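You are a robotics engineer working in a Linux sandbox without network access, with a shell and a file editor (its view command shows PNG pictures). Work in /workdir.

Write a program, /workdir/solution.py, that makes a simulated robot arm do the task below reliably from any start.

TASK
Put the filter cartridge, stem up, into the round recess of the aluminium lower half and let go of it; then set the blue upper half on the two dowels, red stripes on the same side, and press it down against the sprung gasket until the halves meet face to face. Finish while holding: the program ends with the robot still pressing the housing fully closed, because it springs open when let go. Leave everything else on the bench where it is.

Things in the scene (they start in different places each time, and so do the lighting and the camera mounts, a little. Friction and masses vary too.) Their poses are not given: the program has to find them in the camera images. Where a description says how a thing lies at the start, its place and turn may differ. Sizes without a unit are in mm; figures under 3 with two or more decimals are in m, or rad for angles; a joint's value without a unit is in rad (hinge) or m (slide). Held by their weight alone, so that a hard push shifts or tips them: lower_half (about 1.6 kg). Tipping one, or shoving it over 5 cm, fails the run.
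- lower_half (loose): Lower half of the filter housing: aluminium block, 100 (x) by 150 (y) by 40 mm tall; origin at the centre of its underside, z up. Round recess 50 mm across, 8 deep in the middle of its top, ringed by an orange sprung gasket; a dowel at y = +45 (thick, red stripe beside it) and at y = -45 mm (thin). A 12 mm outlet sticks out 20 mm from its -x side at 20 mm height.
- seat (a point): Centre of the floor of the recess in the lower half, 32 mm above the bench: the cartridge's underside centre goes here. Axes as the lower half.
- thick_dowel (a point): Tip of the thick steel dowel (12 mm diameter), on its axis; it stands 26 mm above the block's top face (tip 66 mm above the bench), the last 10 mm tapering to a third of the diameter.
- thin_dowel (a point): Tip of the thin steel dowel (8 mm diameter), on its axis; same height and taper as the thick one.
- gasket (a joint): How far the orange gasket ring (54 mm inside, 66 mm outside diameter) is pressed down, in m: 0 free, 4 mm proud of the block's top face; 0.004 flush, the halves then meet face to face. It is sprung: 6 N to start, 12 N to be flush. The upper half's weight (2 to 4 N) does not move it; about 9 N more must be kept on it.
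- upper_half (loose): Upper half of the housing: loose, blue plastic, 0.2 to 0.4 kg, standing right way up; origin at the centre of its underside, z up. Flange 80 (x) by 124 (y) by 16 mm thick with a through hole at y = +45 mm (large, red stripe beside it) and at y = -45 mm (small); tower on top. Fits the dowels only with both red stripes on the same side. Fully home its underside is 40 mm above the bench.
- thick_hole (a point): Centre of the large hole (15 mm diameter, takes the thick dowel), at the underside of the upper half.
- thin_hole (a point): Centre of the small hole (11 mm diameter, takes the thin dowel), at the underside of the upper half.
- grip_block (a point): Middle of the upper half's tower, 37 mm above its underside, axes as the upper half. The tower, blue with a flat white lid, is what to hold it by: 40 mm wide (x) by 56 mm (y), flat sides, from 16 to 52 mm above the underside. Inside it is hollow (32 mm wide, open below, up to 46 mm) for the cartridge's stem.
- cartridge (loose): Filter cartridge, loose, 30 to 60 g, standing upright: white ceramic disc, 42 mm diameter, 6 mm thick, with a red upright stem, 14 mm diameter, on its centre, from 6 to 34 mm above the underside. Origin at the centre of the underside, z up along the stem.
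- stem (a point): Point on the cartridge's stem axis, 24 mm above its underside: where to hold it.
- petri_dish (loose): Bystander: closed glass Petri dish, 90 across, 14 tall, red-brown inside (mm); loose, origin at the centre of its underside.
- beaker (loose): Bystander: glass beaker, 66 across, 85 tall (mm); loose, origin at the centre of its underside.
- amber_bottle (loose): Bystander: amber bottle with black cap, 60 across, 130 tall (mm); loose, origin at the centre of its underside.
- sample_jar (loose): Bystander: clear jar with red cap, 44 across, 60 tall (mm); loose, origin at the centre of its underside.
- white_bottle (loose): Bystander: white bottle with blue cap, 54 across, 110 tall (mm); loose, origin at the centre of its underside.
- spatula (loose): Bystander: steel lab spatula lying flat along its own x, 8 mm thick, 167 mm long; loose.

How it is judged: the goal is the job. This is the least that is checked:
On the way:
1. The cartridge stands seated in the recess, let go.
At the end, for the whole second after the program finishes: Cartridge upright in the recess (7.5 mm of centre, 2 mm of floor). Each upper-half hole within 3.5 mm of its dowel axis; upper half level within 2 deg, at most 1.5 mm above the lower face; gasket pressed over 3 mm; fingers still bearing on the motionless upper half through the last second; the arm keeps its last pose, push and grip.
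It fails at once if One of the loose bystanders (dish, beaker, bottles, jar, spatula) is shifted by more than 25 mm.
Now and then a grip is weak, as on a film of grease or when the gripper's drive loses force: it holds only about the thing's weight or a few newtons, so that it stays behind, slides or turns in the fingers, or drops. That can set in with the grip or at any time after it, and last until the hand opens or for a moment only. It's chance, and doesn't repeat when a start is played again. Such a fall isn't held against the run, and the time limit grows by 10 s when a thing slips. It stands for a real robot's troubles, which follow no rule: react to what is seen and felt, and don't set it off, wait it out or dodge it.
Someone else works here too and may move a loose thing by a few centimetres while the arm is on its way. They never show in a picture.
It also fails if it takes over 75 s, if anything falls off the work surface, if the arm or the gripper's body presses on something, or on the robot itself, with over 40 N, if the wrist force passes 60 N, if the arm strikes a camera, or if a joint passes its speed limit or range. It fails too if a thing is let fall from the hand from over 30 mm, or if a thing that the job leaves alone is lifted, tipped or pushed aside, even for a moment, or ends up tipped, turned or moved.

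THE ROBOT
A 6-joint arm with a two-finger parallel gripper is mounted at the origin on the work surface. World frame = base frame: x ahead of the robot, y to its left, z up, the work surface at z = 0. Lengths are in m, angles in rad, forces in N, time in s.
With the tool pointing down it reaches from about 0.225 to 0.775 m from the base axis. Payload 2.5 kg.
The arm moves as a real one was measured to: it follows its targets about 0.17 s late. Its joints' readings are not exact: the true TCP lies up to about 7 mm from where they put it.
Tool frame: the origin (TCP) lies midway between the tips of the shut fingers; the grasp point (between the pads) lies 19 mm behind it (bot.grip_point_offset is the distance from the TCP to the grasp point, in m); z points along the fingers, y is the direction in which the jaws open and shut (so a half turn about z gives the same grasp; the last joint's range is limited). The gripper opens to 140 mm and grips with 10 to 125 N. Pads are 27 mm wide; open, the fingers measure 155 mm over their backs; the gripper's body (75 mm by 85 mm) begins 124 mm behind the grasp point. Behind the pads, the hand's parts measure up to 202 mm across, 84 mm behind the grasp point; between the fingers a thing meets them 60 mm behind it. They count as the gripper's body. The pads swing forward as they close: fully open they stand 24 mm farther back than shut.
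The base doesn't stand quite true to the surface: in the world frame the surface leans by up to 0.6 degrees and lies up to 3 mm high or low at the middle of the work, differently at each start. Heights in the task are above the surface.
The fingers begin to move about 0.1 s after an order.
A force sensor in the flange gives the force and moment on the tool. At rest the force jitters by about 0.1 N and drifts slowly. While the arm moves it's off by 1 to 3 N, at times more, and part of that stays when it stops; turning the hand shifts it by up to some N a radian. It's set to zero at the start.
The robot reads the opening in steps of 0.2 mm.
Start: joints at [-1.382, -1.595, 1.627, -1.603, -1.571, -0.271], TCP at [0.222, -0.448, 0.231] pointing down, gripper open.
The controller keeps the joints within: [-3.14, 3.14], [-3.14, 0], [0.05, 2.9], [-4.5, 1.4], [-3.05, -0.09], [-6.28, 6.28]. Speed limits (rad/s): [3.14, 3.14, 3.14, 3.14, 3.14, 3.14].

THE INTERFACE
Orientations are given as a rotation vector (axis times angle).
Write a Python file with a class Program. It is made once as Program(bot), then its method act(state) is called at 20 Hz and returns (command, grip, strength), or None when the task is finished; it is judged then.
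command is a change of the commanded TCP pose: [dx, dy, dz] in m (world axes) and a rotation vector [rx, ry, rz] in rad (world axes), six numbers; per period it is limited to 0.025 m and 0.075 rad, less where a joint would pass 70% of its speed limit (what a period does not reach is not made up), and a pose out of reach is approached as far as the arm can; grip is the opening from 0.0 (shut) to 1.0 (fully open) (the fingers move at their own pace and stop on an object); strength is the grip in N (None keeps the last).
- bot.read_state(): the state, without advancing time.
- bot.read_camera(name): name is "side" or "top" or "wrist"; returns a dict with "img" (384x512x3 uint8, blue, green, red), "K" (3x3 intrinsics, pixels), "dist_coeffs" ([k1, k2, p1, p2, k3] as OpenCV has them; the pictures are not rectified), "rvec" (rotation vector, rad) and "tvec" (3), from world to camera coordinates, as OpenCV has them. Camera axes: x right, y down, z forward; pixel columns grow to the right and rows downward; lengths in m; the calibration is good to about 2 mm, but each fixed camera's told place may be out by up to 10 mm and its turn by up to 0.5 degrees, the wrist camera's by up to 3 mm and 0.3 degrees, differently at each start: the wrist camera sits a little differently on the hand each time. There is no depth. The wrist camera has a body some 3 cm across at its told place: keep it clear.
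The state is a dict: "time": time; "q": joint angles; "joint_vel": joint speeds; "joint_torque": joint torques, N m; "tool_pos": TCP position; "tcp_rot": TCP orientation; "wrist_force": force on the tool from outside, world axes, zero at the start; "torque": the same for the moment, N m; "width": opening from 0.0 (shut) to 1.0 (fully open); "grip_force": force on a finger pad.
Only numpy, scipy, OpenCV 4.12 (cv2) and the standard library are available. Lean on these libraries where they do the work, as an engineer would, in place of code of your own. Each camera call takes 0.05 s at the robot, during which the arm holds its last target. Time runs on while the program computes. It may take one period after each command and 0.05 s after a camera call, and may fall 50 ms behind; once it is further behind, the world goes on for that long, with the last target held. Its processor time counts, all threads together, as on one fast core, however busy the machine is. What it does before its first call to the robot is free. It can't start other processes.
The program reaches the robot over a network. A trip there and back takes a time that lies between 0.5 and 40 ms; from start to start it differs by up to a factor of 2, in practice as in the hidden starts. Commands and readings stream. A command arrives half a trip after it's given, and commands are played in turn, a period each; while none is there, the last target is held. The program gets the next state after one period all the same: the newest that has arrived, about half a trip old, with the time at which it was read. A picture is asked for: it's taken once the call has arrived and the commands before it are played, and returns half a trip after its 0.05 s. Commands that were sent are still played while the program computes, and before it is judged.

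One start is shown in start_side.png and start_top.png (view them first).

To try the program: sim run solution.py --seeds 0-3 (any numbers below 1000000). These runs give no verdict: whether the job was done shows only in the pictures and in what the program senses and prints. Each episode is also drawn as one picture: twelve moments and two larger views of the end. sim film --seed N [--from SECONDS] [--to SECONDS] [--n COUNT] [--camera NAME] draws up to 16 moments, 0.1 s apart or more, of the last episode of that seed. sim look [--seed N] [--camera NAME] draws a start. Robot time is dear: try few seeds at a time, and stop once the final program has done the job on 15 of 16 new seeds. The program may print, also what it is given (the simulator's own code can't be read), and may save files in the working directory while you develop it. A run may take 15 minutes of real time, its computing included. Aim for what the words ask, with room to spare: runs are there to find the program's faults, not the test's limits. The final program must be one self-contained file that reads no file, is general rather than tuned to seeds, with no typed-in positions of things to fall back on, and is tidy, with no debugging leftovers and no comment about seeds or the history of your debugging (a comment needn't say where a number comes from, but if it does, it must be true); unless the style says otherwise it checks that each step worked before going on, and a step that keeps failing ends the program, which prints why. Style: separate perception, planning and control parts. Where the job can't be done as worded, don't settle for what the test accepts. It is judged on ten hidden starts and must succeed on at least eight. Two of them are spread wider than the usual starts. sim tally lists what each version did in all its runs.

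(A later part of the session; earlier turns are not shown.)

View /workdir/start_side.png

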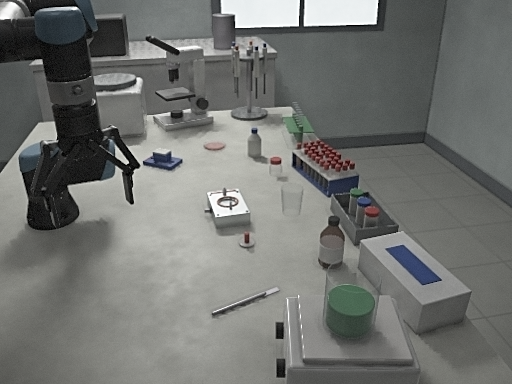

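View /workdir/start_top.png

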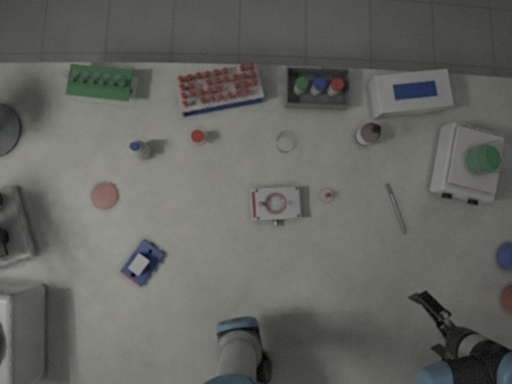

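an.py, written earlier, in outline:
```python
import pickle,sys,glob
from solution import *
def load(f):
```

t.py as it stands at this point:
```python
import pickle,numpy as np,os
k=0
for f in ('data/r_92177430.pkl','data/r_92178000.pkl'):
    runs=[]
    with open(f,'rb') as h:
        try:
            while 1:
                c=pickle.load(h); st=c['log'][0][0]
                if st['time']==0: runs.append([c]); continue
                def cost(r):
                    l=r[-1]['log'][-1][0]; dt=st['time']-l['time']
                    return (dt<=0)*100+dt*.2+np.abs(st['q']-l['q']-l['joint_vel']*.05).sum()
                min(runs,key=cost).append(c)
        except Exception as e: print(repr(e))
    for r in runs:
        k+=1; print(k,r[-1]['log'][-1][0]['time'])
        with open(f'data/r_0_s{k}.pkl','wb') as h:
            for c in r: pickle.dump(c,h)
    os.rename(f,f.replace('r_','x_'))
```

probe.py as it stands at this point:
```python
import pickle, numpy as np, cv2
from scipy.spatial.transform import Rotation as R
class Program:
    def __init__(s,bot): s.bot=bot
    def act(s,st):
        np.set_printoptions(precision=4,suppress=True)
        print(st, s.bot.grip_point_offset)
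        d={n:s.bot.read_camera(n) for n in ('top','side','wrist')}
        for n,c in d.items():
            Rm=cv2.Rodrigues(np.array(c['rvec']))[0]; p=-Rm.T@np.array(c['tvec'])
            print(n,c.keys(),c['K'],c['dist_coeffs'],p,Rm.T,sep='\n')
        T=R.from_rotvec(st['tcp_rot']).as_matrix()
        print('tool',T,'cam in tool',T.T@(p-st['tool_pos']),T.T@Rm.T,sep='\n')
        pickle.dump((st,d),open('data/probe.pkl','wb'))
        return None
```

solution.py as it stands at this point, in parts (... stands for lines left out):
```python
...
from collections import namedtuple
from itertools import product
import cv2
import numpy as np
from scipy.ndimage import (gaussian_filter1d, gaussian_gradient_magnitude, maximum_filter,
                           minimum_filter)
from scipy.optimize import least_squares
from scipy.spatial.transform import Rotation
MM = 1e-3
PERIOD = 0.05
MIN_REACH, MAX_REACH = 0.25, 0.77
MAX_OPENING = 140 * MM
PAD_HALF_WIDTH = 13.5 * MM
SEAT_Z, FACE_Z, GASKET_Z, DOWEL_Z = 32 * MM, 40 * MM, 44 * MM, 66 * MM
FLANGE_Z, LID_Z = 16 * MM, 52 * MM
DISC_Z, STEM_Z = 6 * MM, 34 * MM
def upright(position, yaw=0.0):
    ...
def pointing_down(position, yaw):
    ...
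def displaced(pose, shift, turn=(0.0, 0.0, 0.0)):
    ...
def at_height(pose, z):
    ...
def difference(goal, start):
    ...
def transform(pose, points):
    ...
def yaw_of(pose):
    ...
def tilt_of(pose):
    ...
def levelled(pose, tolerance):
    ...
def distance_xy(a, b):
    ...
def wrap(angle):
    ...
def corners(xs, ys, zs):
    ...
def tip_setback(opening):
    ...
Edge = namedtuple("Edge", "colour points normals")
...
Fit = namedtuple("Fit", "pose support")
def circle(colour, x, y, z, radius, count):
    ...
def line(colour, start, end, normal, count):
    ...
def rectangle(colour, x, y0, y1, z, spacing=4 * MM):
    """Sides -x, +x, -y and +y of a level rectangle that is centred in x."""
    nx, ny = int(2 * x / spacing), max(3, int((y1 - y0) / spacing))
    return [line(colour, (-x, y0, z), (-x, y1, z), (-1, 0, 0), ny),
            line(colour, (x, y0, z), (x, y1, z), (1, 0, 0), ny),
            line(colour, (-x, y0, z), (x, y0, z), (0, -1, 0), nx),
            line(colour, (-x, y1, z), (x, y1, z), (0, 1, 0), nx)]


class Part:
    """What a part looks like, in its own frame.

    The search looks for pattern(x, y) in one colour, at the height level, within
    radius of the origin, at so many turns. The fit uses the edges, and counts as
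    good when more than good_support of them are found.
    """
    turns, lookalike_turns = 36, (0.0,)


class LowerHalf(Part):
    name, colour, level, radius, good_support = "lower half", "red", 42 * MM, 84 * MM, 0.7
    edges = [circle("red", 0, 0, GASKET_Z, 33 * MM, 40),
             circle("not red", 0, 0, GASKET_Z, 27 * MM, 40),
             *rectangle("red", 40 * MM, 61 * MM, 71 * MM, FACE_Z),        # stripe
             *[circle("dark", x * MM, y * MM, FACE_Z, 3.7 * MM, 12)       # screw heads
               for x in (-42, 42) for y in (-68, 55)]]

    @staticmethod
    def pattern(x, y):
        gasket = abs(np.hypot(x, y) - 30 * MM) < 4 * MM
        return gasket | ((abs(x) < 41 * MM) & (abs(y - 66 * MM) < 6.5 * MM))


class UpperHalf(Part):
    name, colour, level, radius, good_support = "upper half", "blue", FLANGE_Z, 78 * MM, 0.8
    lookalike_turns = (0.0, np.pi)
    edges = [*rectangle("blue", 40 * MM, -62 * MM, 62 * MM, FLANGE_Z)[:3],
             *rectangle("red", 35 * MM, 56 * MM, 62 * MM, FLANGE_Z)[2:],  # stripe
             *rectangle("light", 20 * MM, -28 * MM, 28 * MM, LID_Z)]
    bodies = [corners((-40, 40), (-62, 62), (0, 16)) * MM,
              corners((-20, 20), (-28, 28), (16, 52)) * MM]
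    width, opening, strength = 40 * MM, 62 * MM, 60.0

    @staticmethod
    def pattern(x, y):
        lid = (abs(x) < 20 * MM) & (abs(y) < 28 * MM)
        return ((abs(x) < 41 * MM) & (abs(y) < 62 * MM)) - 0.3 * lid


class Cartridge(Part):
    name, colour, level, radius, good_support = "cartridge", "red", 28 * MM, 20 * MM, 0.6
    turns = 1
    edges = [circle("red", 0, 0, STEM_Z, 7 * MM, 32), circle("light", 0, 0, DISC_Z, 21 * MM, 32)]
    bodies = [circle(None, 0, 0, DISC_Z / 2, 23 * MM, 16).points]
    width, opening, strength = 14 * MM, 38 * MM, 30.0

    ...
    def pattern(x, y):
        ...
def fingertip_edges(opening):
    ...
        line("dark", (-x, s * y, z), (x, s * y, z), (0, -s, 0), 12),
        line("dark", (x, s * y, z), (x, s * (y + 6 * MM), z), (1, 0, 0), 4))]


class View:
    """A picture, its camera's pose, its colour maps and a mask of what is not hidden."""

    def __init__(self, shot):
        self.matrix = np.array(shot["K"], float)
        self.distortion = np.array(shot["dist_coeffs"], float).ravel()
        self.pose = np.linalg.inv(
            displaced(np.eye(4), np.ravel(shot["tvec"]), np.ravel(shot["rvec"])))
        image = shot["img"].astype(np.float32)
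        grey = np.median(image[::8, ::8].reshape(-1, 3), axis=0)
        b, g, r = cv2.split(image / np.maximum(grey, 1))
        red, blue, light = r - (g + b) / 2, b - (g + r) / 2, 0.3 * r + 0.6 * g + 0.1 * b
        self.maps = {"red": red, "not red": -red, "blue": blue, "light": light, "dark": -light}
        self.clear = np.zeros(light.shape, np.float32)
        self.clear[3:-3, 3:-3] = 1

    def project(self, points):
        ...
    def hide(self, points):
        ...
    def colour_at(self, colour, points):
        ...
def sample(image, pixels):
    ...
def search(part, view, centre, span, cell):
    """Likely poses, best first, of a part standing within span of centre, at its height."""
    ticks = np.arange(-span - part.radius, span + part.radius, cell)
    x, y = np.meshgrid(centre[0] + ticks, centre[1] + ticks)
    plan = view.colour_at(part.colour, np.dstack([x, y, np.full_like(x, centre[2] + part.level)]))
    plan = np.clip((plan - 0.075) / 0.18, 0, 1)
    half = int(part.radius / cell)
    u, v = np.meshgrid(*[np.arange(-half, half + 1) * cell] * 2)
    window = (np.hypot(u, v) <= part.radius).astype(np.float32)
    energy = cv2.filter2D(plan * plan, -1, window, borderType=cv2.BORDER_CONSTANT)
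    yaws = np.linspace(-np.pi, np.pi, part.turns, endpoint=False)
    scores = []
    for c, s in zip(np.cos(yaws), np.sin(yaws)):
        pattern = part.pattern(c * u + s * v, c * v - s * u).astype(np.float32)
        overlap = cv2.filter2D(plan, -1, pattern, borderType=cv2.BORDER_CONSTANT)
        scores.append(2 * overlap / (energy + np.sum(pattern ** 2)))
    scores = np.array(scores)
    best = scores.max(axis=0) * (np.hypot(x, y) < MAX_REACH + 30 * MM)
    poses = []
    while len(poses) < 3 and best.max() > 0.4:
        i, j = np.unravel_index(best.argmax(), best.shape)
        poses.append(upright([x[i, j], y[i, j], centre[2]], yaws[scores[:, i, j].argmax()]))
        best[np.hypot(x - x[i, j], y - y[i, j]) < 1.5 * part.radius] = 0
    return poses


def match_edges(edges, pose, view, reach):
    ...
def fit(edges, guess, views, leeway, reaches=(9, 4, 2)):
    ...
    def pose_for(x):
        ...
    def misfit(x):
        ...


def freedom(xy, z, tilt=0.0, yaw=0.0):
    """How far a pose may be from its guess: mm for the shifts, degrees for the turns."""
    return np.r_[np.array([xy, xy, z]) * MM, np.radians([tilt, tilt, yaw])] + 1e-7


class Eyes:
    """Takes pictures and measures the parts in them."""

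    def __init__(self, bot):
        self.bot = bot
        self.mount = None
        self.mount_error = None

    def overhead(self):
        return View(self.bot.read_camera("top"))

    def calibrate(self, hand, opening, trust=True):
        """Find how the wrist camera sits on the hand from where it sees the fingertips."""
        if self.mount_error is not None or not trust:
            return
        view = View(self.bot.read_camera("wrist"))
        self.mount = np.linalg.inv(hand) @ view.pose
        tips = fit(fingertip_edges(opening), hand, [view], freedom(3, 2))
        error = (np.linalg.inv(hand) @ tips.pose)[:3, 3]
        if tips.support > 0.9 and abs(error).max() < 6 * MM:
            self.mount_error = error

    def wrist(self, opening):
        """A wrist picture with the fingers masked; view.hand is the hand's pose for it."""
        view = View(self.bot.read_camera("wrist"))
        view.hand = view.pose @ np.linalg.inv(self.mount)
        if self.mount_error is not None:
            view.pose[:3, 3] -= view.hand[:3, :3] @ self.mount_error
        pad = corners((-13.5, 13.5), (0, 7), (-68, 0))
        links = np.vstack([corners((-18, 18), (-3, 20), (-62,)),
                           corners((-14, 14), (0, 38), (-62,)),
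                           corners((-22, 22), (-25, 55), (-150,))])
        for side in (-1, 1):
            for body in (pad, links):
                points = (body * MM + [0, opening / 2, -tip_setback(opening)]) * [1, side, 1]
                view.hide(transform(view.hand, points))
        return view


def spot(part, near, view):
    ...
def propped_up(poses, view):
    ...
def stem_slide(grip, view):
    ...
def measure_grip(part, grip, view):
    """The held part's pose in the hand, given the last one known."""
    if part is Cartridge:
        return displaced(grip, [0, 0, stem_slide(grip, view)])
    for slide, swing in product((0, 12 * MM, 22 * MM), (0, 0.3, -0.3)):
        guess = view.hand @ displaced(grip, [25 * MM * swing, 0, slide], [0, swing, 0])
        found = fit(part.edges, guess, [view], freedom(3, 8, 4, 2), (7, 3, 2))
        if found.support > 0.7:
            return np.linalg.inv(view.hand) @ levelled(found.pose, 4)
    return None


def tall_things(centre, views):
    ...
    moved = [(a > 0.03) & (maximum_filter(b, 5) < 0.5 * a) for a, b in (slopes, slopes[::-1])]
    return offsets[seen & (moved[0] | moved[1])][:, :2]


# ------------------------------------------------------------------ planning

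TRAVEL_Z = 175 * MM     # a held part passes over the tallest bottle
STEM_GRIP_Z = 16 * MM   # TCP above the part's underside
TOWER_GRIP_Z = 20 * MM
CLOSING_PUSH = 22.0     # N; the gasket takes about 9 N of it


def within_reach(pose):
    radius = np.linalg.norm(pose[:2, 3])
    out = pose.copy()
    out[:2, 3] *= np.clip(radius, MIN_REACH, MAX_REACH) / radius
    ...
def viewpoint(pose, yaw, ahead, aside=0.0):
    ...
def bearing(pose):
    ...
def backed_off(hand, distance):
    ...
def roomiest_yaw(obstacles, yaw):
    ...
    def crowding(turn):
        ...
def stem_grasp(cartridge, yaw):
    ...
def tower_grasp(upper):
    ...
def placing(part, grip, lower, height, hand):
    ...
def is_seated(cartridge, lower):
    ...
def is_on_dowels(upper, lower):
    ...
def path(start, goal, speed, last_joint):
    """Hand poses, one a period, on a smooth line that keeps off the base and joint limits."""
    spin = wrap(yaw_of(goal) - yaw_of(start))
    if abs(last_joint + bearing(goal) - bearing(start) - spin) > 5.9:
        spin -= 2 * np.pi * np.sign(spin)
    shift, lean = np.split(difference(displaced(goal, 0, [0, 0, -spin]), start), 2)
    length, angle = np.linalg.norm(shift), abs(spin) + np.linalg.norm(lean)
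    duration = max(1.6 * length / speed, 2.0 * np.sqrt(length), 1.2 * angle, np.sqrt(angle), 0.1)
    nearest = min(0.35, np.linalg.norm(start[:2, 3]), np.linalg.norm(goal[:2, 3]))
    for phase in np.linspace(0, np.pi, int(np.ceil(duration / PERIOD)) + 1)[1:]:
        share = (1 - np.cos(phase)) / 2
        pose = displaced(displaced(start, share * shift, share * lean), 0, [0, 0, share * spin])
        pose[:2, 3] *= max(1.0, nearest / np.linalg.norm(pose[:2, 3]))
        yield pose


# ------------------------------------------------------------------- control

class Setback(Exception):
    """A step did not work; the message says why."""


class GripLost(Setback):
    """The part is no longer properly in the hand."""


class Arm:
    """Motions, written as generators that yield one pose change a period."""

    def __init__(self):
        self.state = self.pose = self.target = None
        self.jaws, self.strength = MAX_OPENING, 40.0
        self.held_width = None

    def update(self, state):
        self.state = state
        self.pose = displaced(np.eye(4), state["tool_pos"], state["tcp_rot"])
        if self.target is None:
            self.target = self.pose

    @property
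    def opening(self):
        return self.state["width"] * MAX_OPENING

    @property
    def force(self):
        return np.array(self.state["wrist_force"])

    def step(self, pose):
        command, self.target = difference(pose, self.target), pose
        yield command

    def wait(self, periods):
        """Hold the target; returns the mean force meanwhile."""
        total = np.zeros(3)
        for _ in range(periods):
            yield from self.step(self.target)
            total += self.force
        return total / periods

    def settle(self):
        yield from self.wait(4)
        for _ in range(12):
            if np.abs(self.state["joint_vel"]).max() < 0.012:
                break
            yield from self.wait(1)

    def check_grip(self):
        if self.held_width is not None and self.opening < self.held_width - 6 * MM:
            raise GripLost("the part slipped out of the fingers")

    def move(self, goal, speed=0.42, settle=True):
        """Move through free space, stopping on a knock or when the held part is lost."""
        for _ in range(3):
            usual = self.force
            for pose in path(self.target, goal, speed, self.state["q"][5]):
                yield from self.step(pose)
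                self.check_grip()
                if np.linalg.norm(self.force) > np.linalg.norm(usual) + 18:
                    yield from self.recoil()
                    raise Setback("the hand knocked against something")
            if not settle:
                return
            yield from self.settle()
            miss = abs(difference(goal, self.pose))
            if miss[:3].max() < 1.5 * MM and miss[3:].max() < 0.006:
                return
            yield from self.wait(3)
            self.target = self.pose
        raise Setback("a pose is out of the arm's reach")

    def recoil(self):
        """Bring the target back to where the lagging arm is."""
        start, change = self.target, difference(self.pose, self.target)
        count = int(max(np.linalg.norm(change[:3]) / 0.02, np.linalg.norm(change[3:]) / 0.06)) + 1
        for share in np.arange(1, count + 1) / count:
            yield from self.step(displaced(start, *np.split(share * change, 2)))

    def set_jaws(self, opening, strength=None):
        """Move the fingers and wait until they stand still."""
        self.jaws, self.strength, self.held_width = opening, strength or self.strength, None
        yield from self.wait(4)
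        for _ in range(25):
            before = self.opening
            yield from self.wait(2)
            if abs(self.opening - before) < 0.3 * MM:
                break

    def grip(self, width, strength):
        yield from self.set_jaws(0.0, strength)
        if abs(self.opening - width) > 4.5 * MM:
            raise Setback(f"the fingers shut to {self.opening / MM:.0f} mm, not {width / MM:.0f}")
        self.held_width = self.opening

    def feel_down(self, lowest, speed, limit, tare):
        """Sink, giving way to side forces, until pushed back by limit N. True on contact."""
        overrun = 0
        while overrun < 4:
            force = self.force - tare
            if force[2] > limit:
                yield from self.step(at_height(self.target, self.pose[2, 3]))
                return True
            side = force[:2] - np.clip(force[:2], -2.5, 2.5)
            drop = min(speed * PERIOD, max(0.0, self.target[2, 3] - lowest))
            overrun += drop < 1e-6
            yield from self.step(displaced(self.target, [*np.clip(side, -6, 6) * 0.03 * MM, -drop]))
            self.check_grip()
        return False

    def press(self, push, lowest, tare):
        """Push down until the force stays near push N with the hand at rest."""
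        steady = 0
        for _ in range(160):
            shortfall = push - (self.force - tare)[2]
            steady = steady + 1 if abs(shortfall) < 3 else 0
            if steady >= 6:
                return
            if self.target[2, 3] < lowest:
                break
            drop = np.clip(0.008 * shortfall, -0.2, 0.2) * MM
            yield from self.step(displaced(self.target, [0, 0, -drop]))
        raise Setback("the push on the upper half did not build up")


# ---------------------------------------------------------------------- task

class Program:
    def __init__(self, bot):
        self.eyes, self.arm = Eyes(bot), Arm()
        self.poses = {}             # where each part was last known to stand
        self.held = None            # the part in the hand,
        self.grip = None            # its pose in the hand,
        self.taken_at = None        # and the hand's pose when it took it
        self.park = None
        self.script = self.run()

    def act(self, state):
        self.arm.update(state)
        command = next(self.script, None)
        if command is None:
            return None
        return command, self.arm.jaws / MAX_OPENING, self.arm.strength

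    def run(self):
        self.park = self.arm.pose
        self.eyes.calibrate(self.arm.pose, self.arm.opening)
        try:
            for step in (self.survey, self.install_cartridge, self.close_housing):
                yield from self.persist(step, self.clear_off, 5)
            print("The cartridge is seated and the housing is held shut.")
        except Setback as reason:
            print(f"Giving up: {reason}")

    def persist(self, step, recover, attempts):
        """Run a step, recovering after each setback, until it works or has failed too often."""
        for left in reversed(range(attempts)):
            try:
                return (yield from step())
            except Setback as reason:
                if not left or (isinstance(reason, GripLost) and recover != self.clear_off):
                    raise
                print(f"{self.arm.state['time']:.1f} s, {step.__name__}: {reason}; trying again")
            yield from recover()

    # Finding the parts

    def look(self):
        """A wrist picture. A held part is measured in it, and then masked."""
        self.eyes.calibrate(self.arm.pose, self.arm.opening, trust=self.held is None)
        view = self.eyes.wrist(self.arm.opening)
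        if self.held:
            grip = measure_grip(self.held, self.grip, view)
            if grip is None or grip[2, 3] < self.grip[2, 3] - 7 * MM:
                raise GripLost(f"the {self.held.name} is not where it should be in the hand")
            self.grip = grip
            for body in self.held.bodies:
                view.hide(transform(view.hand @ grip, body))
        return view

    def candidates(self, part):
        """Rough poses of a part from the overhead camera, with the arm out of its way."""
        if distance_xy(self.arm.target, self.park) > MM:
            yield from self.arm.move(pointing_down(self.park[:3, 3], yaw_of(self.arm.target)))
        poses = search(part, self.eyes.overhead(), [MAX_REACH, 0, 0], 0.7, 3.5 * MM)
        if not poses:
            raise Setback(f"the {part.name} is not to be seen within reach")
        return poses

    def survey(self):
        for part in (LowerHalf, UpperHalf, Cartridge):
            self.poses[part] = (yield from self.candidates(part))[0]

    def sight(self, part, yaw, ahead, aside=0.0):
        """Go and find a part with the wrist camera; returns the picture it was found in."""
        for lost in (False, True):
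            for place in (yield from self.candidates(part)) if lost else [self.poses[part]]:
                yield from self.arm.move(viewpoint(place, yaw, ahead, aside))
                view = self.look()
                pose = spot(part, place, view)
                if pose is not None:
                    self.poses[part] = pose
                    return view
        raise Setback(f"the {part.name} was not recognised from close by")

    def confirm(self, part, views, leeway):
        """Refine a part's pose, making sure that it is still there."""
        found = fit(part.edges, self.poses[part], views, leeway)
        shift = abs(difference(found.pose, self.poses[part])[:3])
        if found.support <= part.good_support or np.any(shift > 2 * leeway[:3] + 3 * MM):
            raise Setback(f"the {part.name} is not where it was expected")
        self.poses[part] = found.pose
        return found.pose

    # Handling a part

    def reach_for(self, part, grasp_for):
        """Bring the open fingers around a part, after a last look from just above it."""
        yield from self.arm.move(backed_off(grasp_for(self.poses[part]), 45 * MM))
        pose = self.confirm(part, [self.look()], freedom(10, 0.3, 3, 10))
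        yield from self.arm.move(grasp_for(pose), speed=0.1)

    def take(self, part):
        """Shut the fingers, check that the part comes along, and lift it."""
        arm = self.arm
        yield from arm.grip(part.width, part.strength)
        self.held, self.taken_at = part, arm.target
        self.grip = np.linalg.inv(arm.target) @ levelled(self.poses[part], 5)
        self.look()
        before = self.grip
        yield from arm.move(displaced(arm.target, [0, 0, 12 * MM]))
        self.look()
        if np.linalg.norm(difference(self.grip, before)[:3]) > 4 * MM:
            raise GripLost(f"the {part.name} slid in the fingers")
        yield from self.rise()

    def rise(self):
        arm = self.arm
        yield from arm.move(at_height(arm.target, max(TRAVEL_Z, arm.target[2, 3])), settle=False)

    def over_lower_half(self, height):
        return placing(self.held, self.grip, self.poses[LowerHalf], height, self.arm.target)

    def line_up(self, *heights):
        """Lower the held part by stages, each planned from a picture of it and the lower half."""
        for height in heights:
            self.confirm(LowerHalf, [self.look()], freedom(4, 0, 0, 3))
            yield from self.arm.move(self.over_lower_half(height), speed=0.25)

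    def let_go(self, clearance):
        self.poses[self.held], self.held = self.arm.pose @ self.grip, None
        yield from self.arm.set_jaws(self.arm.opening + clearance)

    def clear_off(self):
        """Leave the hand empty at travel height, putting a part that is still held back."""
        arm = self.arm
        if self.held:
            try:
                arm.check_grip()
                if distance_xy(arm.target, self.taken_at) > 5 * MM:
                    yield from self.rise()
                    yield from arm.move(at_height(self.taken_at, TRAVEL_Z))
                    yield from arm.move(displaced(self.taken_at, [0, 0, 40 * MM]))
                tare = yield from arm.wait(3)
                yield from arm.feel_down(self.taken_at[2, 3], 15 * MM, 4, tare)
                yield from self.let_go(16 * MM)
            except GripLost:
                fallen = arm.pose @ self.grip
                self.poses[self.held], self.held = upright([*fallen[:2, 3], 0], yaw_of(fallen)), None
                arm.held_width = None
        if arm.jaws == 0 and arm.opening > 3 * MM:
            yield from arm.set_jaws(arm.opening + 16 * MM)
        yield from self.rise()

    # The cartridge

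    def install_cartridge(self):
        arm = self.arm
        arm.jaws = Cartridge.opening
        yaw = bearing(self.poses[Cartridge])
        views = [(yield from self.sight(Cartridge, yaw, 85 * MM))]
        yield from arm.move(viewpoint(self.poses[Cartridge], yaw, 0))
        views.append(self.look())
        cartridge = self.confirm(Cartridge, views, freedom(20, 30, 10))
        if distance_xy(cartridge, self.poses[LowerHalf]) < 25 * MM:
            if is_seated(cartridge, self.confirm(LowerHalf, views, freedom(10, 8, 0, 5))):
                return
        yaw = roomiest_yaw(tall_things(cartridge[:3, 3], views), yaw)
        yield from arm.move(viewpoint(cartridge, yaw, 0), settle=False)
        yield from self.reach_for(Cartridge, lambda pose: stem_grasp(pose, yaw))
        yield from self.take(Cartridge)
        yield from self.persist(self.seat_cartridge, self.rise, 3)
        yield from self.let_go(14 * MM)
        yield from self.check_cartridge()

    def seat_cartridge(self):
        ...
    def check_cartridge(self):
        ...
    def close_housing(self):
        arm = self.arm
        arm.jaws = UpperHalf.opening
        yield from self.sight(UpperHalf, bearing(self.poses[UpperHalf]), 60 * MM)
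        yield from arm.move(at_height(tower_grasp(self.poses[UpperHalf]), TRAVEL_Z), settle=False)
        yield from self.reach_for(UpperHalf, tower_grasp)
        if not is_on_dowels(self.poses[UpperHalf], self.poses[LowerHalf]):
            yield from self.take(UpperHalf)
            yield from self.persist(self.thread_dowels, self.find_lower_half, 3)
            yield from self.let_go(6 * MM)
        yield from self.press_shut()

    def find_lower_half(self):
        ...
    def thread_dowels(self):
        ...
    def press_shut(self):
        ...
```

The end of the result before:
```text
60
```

```bash
cd /workdir; python3 - <<'E'
s=open('solution.py').read()
def between(a,b,new):
    global s
    i=s.index(a); j=s.index(b,i) if b else len(s); s=s[:i]+new+s[j:]
def rep(a,b):
    global s
    assert a in s,a
    s=s.replace(a,b)
rep('"red", 28 * MM, 20 * MM, 0.6','"red", 28 * MM, 24 * MM, 0.58')
rep('7 * MM, 32), circle("light", 0, 0, DISC_Z, 21 * MM, 32)','7 * MM, 40), circle("light", 0, 0, DISC_Z, 21 * MM, 28)')
rep("while len(poses) < 3 and best.max() > 0.4","while len(poses) < 5 and best.max() > 0.35")
rep("STEM_GRIP_Z = 16","STEM_GRIP_Z = 17")
between("class Eyes:","        pad = corners",'''class Eyes:
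    """The cameras. To be made while the hand stands still at the given pose."""

    def __init__(self, bot, hand):
        self.bot = bot
        self.mount = np.linalg.inv(hand) @ View(bot.read_camera("wrist")).pose
        self.mount_error = None

    def overhead(self):
        return View(self.bot.read_camera("top"))

    def calibrate(self, opening):
        """Find, once, how the wrist camera sits on the hand from where it sees the fingertips."""
        if self.mount_error is not None:
            return
        view = View(self.bot.read_camera("wrist"), self.mount)
        tips = fit(fingertip_edges(opening), view.hand, [view], freedom(3, 2))
        error = (np.linalg.inv(view.hand) @ tips.pose)[:3, 3]
        if tips.support > 0.9 and abs(error).max() < 6 * MM:
            self.mount_error = error

    def wrist(self, opening):
        """A wrist picture with the mount's error taken out and the fingers masked."""
        view = View(self.bot.read_camera("wrist"), self.mount)
        if self.mount_error is not None:
            view.pose[:3, 3] -= view.hand[:3, :3] @ self.mount_error
''')
rep("def __init__(self, shot):","def __init__(self, shot, mount=None):")
rep('''        image = shot["img"]''','''        self.hand = None if mount is None else self.pose @ np.linalg.inv(mount)
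        image = shot["img"]''')
rep("def spot(",'''def overview(view):
    """Likely poses of each part, best first, in an overhead picture."""
    poses = {part: search(part, view, [MAX_REACH, 0, 0], 0.7, 3.5 * MM)
             for part in (LowerHalf, UpperHalf, Cartridge)}
    halves = poses[LowerHalf][:1] + poses[UpperHalf][:1]
    # A red dot on one of the halves is more likely a piece of its stripe than the stem.
    poses[Cartridge].sort(key=lambda dot: any(distance_xy(dot, half) < 82 * MM for half in halves))
    return poses


def spot(''')
rep('''"""The held part's pose in the hand, given the last one known."""''','''"""The held part's pose in the hand, given the one it was grasped in; None if not seen."""''')
rep("        if found.support > 0.7:\n            return np.linalg.inv(view.hand) @ levelled(found.pose, 4)","        measured = np.linalg.inv(view.hand) @ levelled(found.pose, 4)\n        if found.support > 0.7 and measured[2, 3] > grip[2, 3] - 6 * MM:\n            return measured")
rep("    def check_grip(self):",'''    @property
    def grip_sags(self):
        return self.state["grip_force"] < 0.75 * self.strength

    def check_grip(self):''')
between("class Program:","    def confirm(",'''class Program:
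    def __init__(self, bot):
        self.arm = Arm(bot.read_state())
        self.eyes = Eyes(bot, self.arm.pose)
        self.park = self.arm.pose   # clear of the overhead camera's view of the work
        self.poses = {}             # where each part was last known to stand
        self.held = None            # the part in the hand,
        self.grip = None            # its pose in the hand now
        self.first_grip = None      # and when it was taken,
        self.taken_at = None        # and the hand's pose then
        self.script = self.run()

    def act(self, state):
        self.arm.update(state)
        command = next(self.script, None)
        if command is None:
            return None
        return command, self.arm.jaws / MAX_OPENING, self.arm.strength

    def run(self):
        self.eyes.calibrate(self.arm.opening)
        try:
            for step in (self.survey, self.install_cartridge, self.close_housing):
                yield from self.persist(step, self.clear_off, 4)
            print("The cartridge is seated and the housing is held shut.")
        except Setback as reason:
            print(f"Giving up: {reason}.")

    def persist(self, step, recover, attempts, beyond=()):
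        """Run a step until it works, recovering from each setback but the kind beyond that."""
        for left in reversed(range(attempts)):
            try:
                return (yield from step())
            except Setback as reason:
                if not left or isinstance(reason, beyond):
                    raise
                print(f"{self.arm.state['time']:.1f} s: {reason}; trying again.")
            yield from recover()

    # Finding the parts

    def look(self):
        """A wrist picture. A held part is measured in it, and then masked."""
        view = self.eyes.wrist(self.arm.opening)
        if self.held:
            self.arm.check_grip()
            grip = measure_grip(self.held, self.first_grip, view)
            if grip is None:
                raise GripLost(f"the {self.held.name} is not where it should be in the hand")
            self.grip = grip
            for body in self.held.bodies:
                view.hide(transform(view.hand @ grip, body))
        return view

    def candidates(self, *parts):
        """Rough poses of the parts from the overhead camera, with the arm out of its way."""
        if distance_xy(self.arm.target, self.park) > MM:
            yield from self.arm.move(pointing_down(self.park[:3, 3], yaw_of(self.arm.target)))
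        poses = overview(self.eyes.overhead())
        for part in parts:
            if not poses[part]:
                raise Setback(f"the {part.name} is not to be seen within reach")
        return {part: poses[part][:3] for part in parts}

    def survey(self):
        found = yield from self.candidates(LowerHalf, UpperHalf, Cartridge)
        self.poses = {part: poses[0] for part, poses in found.items()}

    def sight(self, part, yaw, ahead, aside=0.0):
        """Go and find a part with the wrist camera; returns the picture it was found in."""
        for lost in (False, True):
            places = (yield from self.candidates(part))[part] if lost else [self.poses[part]]
            for place in places:
                yield from self.arm.move(viewpoint(place, yaw, ahead, aside))
                if not self.held:
                    self.eyes.calibrate(self.arm.opening)
                view = self.look()
                pose = spot(part, place, view)
                if pose is not None:
                    self.poses[part] = pose
                    return view
        raise Setback(f"the {part.name} was not found standing anywhere")

''')
between("    # Handling a part","    def rise(",'''    # Handling a part

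    def reach_for(self, part, grasp_for):
        """Bring the open fingers around a part, after a last look from just above it."""
        arm = self.arm
        if tilt_of(self.poses[part]) > MAX_GRASP_TILT:
            raise Setback(f"the {part.name} leans too far to be grasped")
        yield from arm.move(backed_off(grasp_for(self.poses[part]), 45 * MM))
        pose = self.confirm(part, [self.look()], freedom(10, 0.3, 3, 10))
        yield from arm.move(grasp_for(pose), speed=0.1)

    def take(self, part, grasp_for):
        """Grasp a part and lift it, checking that it comes along firmly held."""
        arm = self.arm
        yield from self.reach_for(part, grasp_for)
        yield from arm.grip(part.width, part.strength)
        self.held, self.taken_at = part, arm.target
        self.grip = self.first_grip = np.linalg.inv(arm.target) @ levelled(self.poses[part], 5)
        self.look()
        before = self.grip
        yield from arm.move(displaced(arm.target, [0, 0, 12 * MM]))
        self.look()
        if np.linalg.norm(difference(self.grip, before)[:3]) > 4 * MM:
            raise GripLost(f"the {part.name} slid in the fingers")
        for command in self.rise():
            if arm.grip_sags:
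                raise GripLost(f"the grip on the {part.name} went weak")
            yield command

    def pick_up(self, part, grasp_for):
        """Take a part; if the grip is poor, set it down and take it afresh on the spot."""
        try:
            yield from self.take(part, grasp_for)
        except GripLost as reason:
            print(f"{self.arm.state['time']:.1f} s: {reason}; gripping again.")
            yield from self.empty_hand()
            yield from self.take(part, grasp_for)

''')
between("    def let_go(","    # The cartridge",'''    def let_go(self, opening):
        self.poses[self.held], self.held = self.arm.pose @ self.grip, None
        yield from self.arm.set_jaws(opening)

    def put_back(self):
        """Set the held part down where it was taken."""
        arm = self.arm
        arm.check_grip()
        if distance_xy(arm.target, self.taken_at) > 5 * MM:
            yield from self.rise()
            yield from arm.move(at_height(self.taken_at, TRAVEL_Z), settle=False)
        hang = self.held.top - self.first_grip[2, 3]    # the most that it can have slid
        if arm.target[2, 3] > self.taken_at[2, 3] + hang:
            yield from arm.move(displaced(self.taken_at, [0, 0, hang]))
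        tare = yield from arm.wait(3)
        yield from arm.feel_down(self.taken_at[2, 3], 16 * MM, 6, tare)

    def empty_hand(self):
        """Put a held part back or, if it has fallen, note where; then open the fingers."""
        arm, part = self.arm, self.held
        if part:
            try:
                yield from self.put_back()
            except GripLost:
                if distance_xy(arm.pose, self.taken_at) > 5 * MM:
                    self.poses[part] = upright([*arm.pose[:2, 3], 0])
            self.held = None
        if arm.jaws == 0:
            yield from arm.set_jaws(part.opening if part else arm.opening + 16 * MM)

    def clear_off(self):
        yield from self.empty_hand()
        yield from self.rise()

''')
rep("width, opening, strength = 40 * MM,","top, width, opening, strength = LID_Z, 40 * MM,")
rep("width, opening, strength = 14 * MM,","top, width, opening, strength = STEM_Z, 14 * MM,")
rep("    good when more than good_support of them are found.\n","    good when more than good_support of them are found. A part that is carried\n    hides what lies behind its bodies, and is gripped across its width, below its top.\n")
rep('''        yield from self.reach_for(Cartridge, lambda pose: stem_grasp(pose, yaw))
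        yield from self.take(Cartridge)
        yield from self.persist(self.seat_cartridge, self.rise, 3)
        yield from self.let_go(14 * MM)''','''        yield from self.pick_up(Cartridge, lambda pose: stem_grasp(pose, yaw))
        yield from self.persist(self.seat_cartridge, self.rise, 2, beyond=GripLost)
        yield from self.let_go(Cartridge.width + 12 * MM)''')
rep('''        yield from self.reach_for(UpperHalf, tower_grasp)
        if not is_on_dowels(self.poses[UpperHalf], self.poses[LowerHalf]):
            yield from self.take(UpperHalf)
            yield from self.persist(self.thread_dowels, self.find_lower_half, 3)
            yield from self.let_go(6 * MM)
''','''        if is_on_dowels(self.poses[UpperHalf], self.poses[LowerHalf]):
            yield from self.reach_for(UpperHalf, tower_grasp)
            yield from arm.set_jaws(EASED_OPENING)
        else:
            yield from self.pick_up(UpperHalf, tower_grasp)
            yield from self.persist(self.thread_dowels, self.find_lower_half, 3, beyond=GripLost)
            yield from self.let_go(EASED_OPENING)
''')
rep("CLOSING_PUSH = ","MAX_GRASP_TILT = np.radians(35)\nEASED_OPENING = UpperHalf.width + 4 * MM    # lets the upper half settle flat\nCLOSING_PUSH = ")
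open('solution.py','w').write(s)
E
cat > t.py <<'E'
from an import *
import time
st,d=pickle.load(open('data/probe.pkl','rb')); T=[]
for f in sorted(glob.glob('tops/*'))+[f'pics/look_{i}.png' for i in range(1,13)]:
    c=dict(d['top'],img=cv2.imread(f)); v=View(c); P=overview(v); row=[]
    for p in P:
        im=np.zeros((90,90,3),np.uint8)
        if P[p]:
            q=v.project(P[p][0][:3,3]+[0,0,p.level]); im=cv2.resize(cv2.getRectSubPix(c['img'],(60,60),tuple(q)),(90,90))
        row.append(im)
    T.append(np.hstack(row))
    if not all(P.values()): print(f)
    else: print(f,*[P[p][0][:2,3]*1e3 for p in P],round(np.degrees(yaw_of(P[LowerHalf][0]))),[len(x) for x in P.values()])
cv2.imwrite('m.png',np.vstack([np.hstack(T[i:i+6]) for i in range(0,72,6)]))
E
python3 t.py | head -72
```

View /workdir/m.png

```text
tops/100.png [595.   31.5] [482.  352.5] [ 550. -283.] -20 [4, 2, 5]
tops/101.png [644.   73.5] [ 569.5 -274. ] [515.  329.5] 0 [4, 4, 5]
tops/102.png [479.5 434. ] [ 545. -225.] [550.  322.5] -150 [3, 2, 5]
tops/103.png [ 637. -112.] [562.5 373.5] [ 469.5 -405.5] 20 [4, 4, 5]
tops/104.png [630. 140.] [573.  352.5] [ 431. -255.] -20 [5, 2, 5]
tops/105.png [654.5  35. ] [ 562.5 -386. ] [504.5 315.5] 0 [5, 2, 5]
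tops/106.png [ 633.5 -133. ] [527.5 247.5] [ 522. -402.] 0 [3, 4, 5]
tops/107.png [668.5 -73.5] [ 464.5 -235.5] [508.  224.5] 10 [5, 4, 5]
tops/108.png [469.   45.5] [ 405.  -396.5] [364.5 343.5] -10 [5, 2, 5]
tops/109.png [626.5 -38.5] [587. 146.] [ 455.5 -171. ] -10 [5, 3, 5]
tops/110.png [616.  84.] [552. 363.] [ 539.5 -272.5] 0 [5, 2, 5]
tops/111.png [ 577.5 -105. ] [471.5 293. ] [ 536. -325.] 10 [5, 3, 5]
tops/112.png [486.5  35. ] [440. 258.] [ 452. -255.] -20 [4, 4, 5]
tops/113.png [574.  -87.5] [ 447. -351.] [487. 193.] 0 [3, 2, 5]
tops/114.png [497.  -59.5] [538.  394.5] [ 511.5 -405.5] 10 [4, 2, 5]
tops/115.png [483.  -94.5] [ 461.  -305.5] [739. 165.] 10 [5, 5, 5]
tops/116.png [770.  63.] [ 471.5 -267. ] [525.5 235. ] -90 [4, 3, 5]
tops/117.png [486.5  -7. ] [ 545. -386.] [431.  238.5] -10 [5, 3, 5]
tops/118.png [584.5 -17.5] [ 632.5 -316. ] [473. 130.] -10 [5, 4, 5]
tops/119.png [483. -63.] [632.5 125. ] [ 417. -276.] -20 [3, 2, 5]
tops/120.png [479.5  31.5] [475. 251.] [ 585.  -286.5] 10 [5, 5, 5]
tops/121.png [500.5 -35. ] [ 506.5 -421. ] [448.5 249. ] 0 [3, 1, 5]
tops/122.png [595.  479.5] [  30.5 -610. ] [ 648. -311.] -150 [3, 4, 5]
tops/123.png [546.   24.5] [ 492.5 -179.5] [347.  280.5] -20 [5, 4, 5]
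tops/124.png [633.5  56. ] [545.  387.5] [ 557. -241.] 10 [5, 2, 5]
tops/125.png [ 479.5 -105. ] [ 590.5 -270.5] [567.5 403. ] -10 [3, 3, 5]
tops/126.png [504.   87.5] [363. 293.] [ 546.5 -423. ] 20 [5, 4, 5]
tops/127.png [469. -84.] [485.5 265. ] [ 483.5 -311. ] 20 [5, 1, 5]
tops/128.png [528.5 -87.5] [419. 335.] [ 557. -241.] -10 [4, 4, 5]
tops/129.png [448. -98.] [ 506.5 -302. ] [445.  238.5] 20 [5, 3, 5]
tops/130.png [ 546.  -136.5] [615.  254.5] [ 438. -416.] -10 [5, 4, 5]
tops/131.png [567.   10.5] [464.5 258. ] [ 546.5 -353. ] -20 [4, 4, 5]
tops/132.png [791. 119.] [478.5 373.5] [ 536. -402.] -90 [4, 3, 5]
tops/133.png [651.  35.] [ 443.5 -351. ] [595.5 301.5] 0 [5, 3, 5]
tops/134.png [791. 119.] [412.  436.5] [ 410. -220.] -90 [4, 3, 5]
tops/135.png [612.5  73.5] [566.  317.5] [ 448.5 -230.5] 20 [5, 3, 5]
tops/136.png [518.   38.5] [ 489. -253.] [462.5 403. ] -10 [5, 2, 5]
tops/137.png [507.5 430.5] [  30.5 -617. ] [ 354. -360.] -150 [1, 4, 5]
tops/138.png [581.   38.5] [ 433.  -284.5] [546.5 343.5] 20 [5, 3, 5]
tops/139.png [462.   73.5] [ 440. -183.] [515.  329.5] -20 [5, 2, 5]
tops/140.png [469. 357.] [527.5 426. ] [ 417. -220.] 90 [3, 3, 5]
tops/141.png [539.  42.] [ 506.5 -253. ] [480.  168.5] -20 [5, 3, 5]
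tops/142.png [616.  -38.5] [587. 230.] [ 455.5 -283. ] 20 [4, 2, 5]
tops/143.png [626.5 140. ] [ 450.5 -382.5] [445. 277.] 10 [3, 2, 5]
tops/144.png [458.5 479.5] [ 492.5 -302. ] [494. 228.] -90 [2, 2, 5]
tops/145.png [570.5 -94.5] [ 415.5 -218. ] [445.  364.5] -10 [5, 4, 5]
tops/146.png [458.5  28. ] [ 485.5 -316. ] [490.5 172. ] -10 [5, 3, 5]
tops/147.png [605.5  80.5] [447.  261.5] [ 364.5 -367. ] 0 [5, 3, 5]
tops/148.png [514.5  80.5] [ 415.5 -239. ] [434.5 319. ] 10 [5, 2, 5]
tops/149.png [525.  -24.5] [ 524.  -368.5] [487.  126.5] 10 [5, 2, 5]
tops/150.png [577.5 105. ] [534.5 412. ] [ 466. -213.] -10 [5, 2, 5]
tops/151.png [616.  437.5] [457.5 352.5] [ 504.5 -311. ] 90 [2, 2, 5]
tops/152.png [532.   66.5] [398. 279.] [ 389. -276.] 0 [4, 4, 5]
tops/153.png [584.5  56. ] [ 538.  -312.5] [375. 263.] 20 [4, 2, 5]
tops/154.png [647.5 -21. ] [ 506.5 -319.5] [623.5 280.5] -10 [5, 2, 5]
tops/155.png [448.  70.] [ 562.5 -295. ] [536. 263.] 10 [5, 2, 5]
tops/156.png [ 504.  -136.5] [ 408.5 -400. ] [361.  231.5] -20 [5, 3, 5]
tops/157.png [546. -21.] [ 450.5 -183. ] [564. 354.] -10 [5, 3, 5]
tops/158.png [752.5 175. ] [ 429.5 -375.5] [ 641.  -286.5] -100 [3, 1, 5]
tops/159.png [567.   31.5] [ 513.5 -396.5] [511.5 207. ] -10 [5, 4, 5]
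pics/look_1.png [476.  -38.5] [ 433. -358.] [634.  224.5] -20 [4, 3, 5]
pics/look_2.png [616.  -24.5] [ 587. -246.] [508. 340.] 20 [5, 3, 5]
pics/look_3.png [546.   38.5] [ 541.5 -291.5] [567.5 298. ] -20 [5, 3, 5]
pics/look_4.png [469. -42.] [ 583.5 -396.5] [445. 249.] 0 [4, 4, 5]
pics/look_5.png [686.  -38.5] [ 475.  -326.5] [483.5 312. ] -20 [3, 1, 5]
pics/look_6.png [556.5 136.5] [384. 328.] [ 525.5 -276. ] -10 [5, 3, 5]
pics/look_7.png [612.5  94.5] [503.  387.5] [ 490.5 -433.5] -10 [4, 1, 5]
pics/look_8.png [448.  -0.] [ 443.5 -242.5] [567.5 263. ] -20 [5, 3, 5]
pics/look_9.png [437.5  94.5] [608.  219.5] [ 424.  -272.5] 10 [5, 2, 5]
pics/look_10.png [ 462.  -108.5] [450.5 370. ] [ 455.5 -349.5] 10 [4, 3, 5]
pics/look_11.png [588.   59.5] [ 618.5 -169. ] [438.  196.5] -20 [4, 4, 5]
pics/look_12.png [584.5 -31.5] [464.5 251. ] [ 448.5 -405.5] -20 [5, 3, 5]
```

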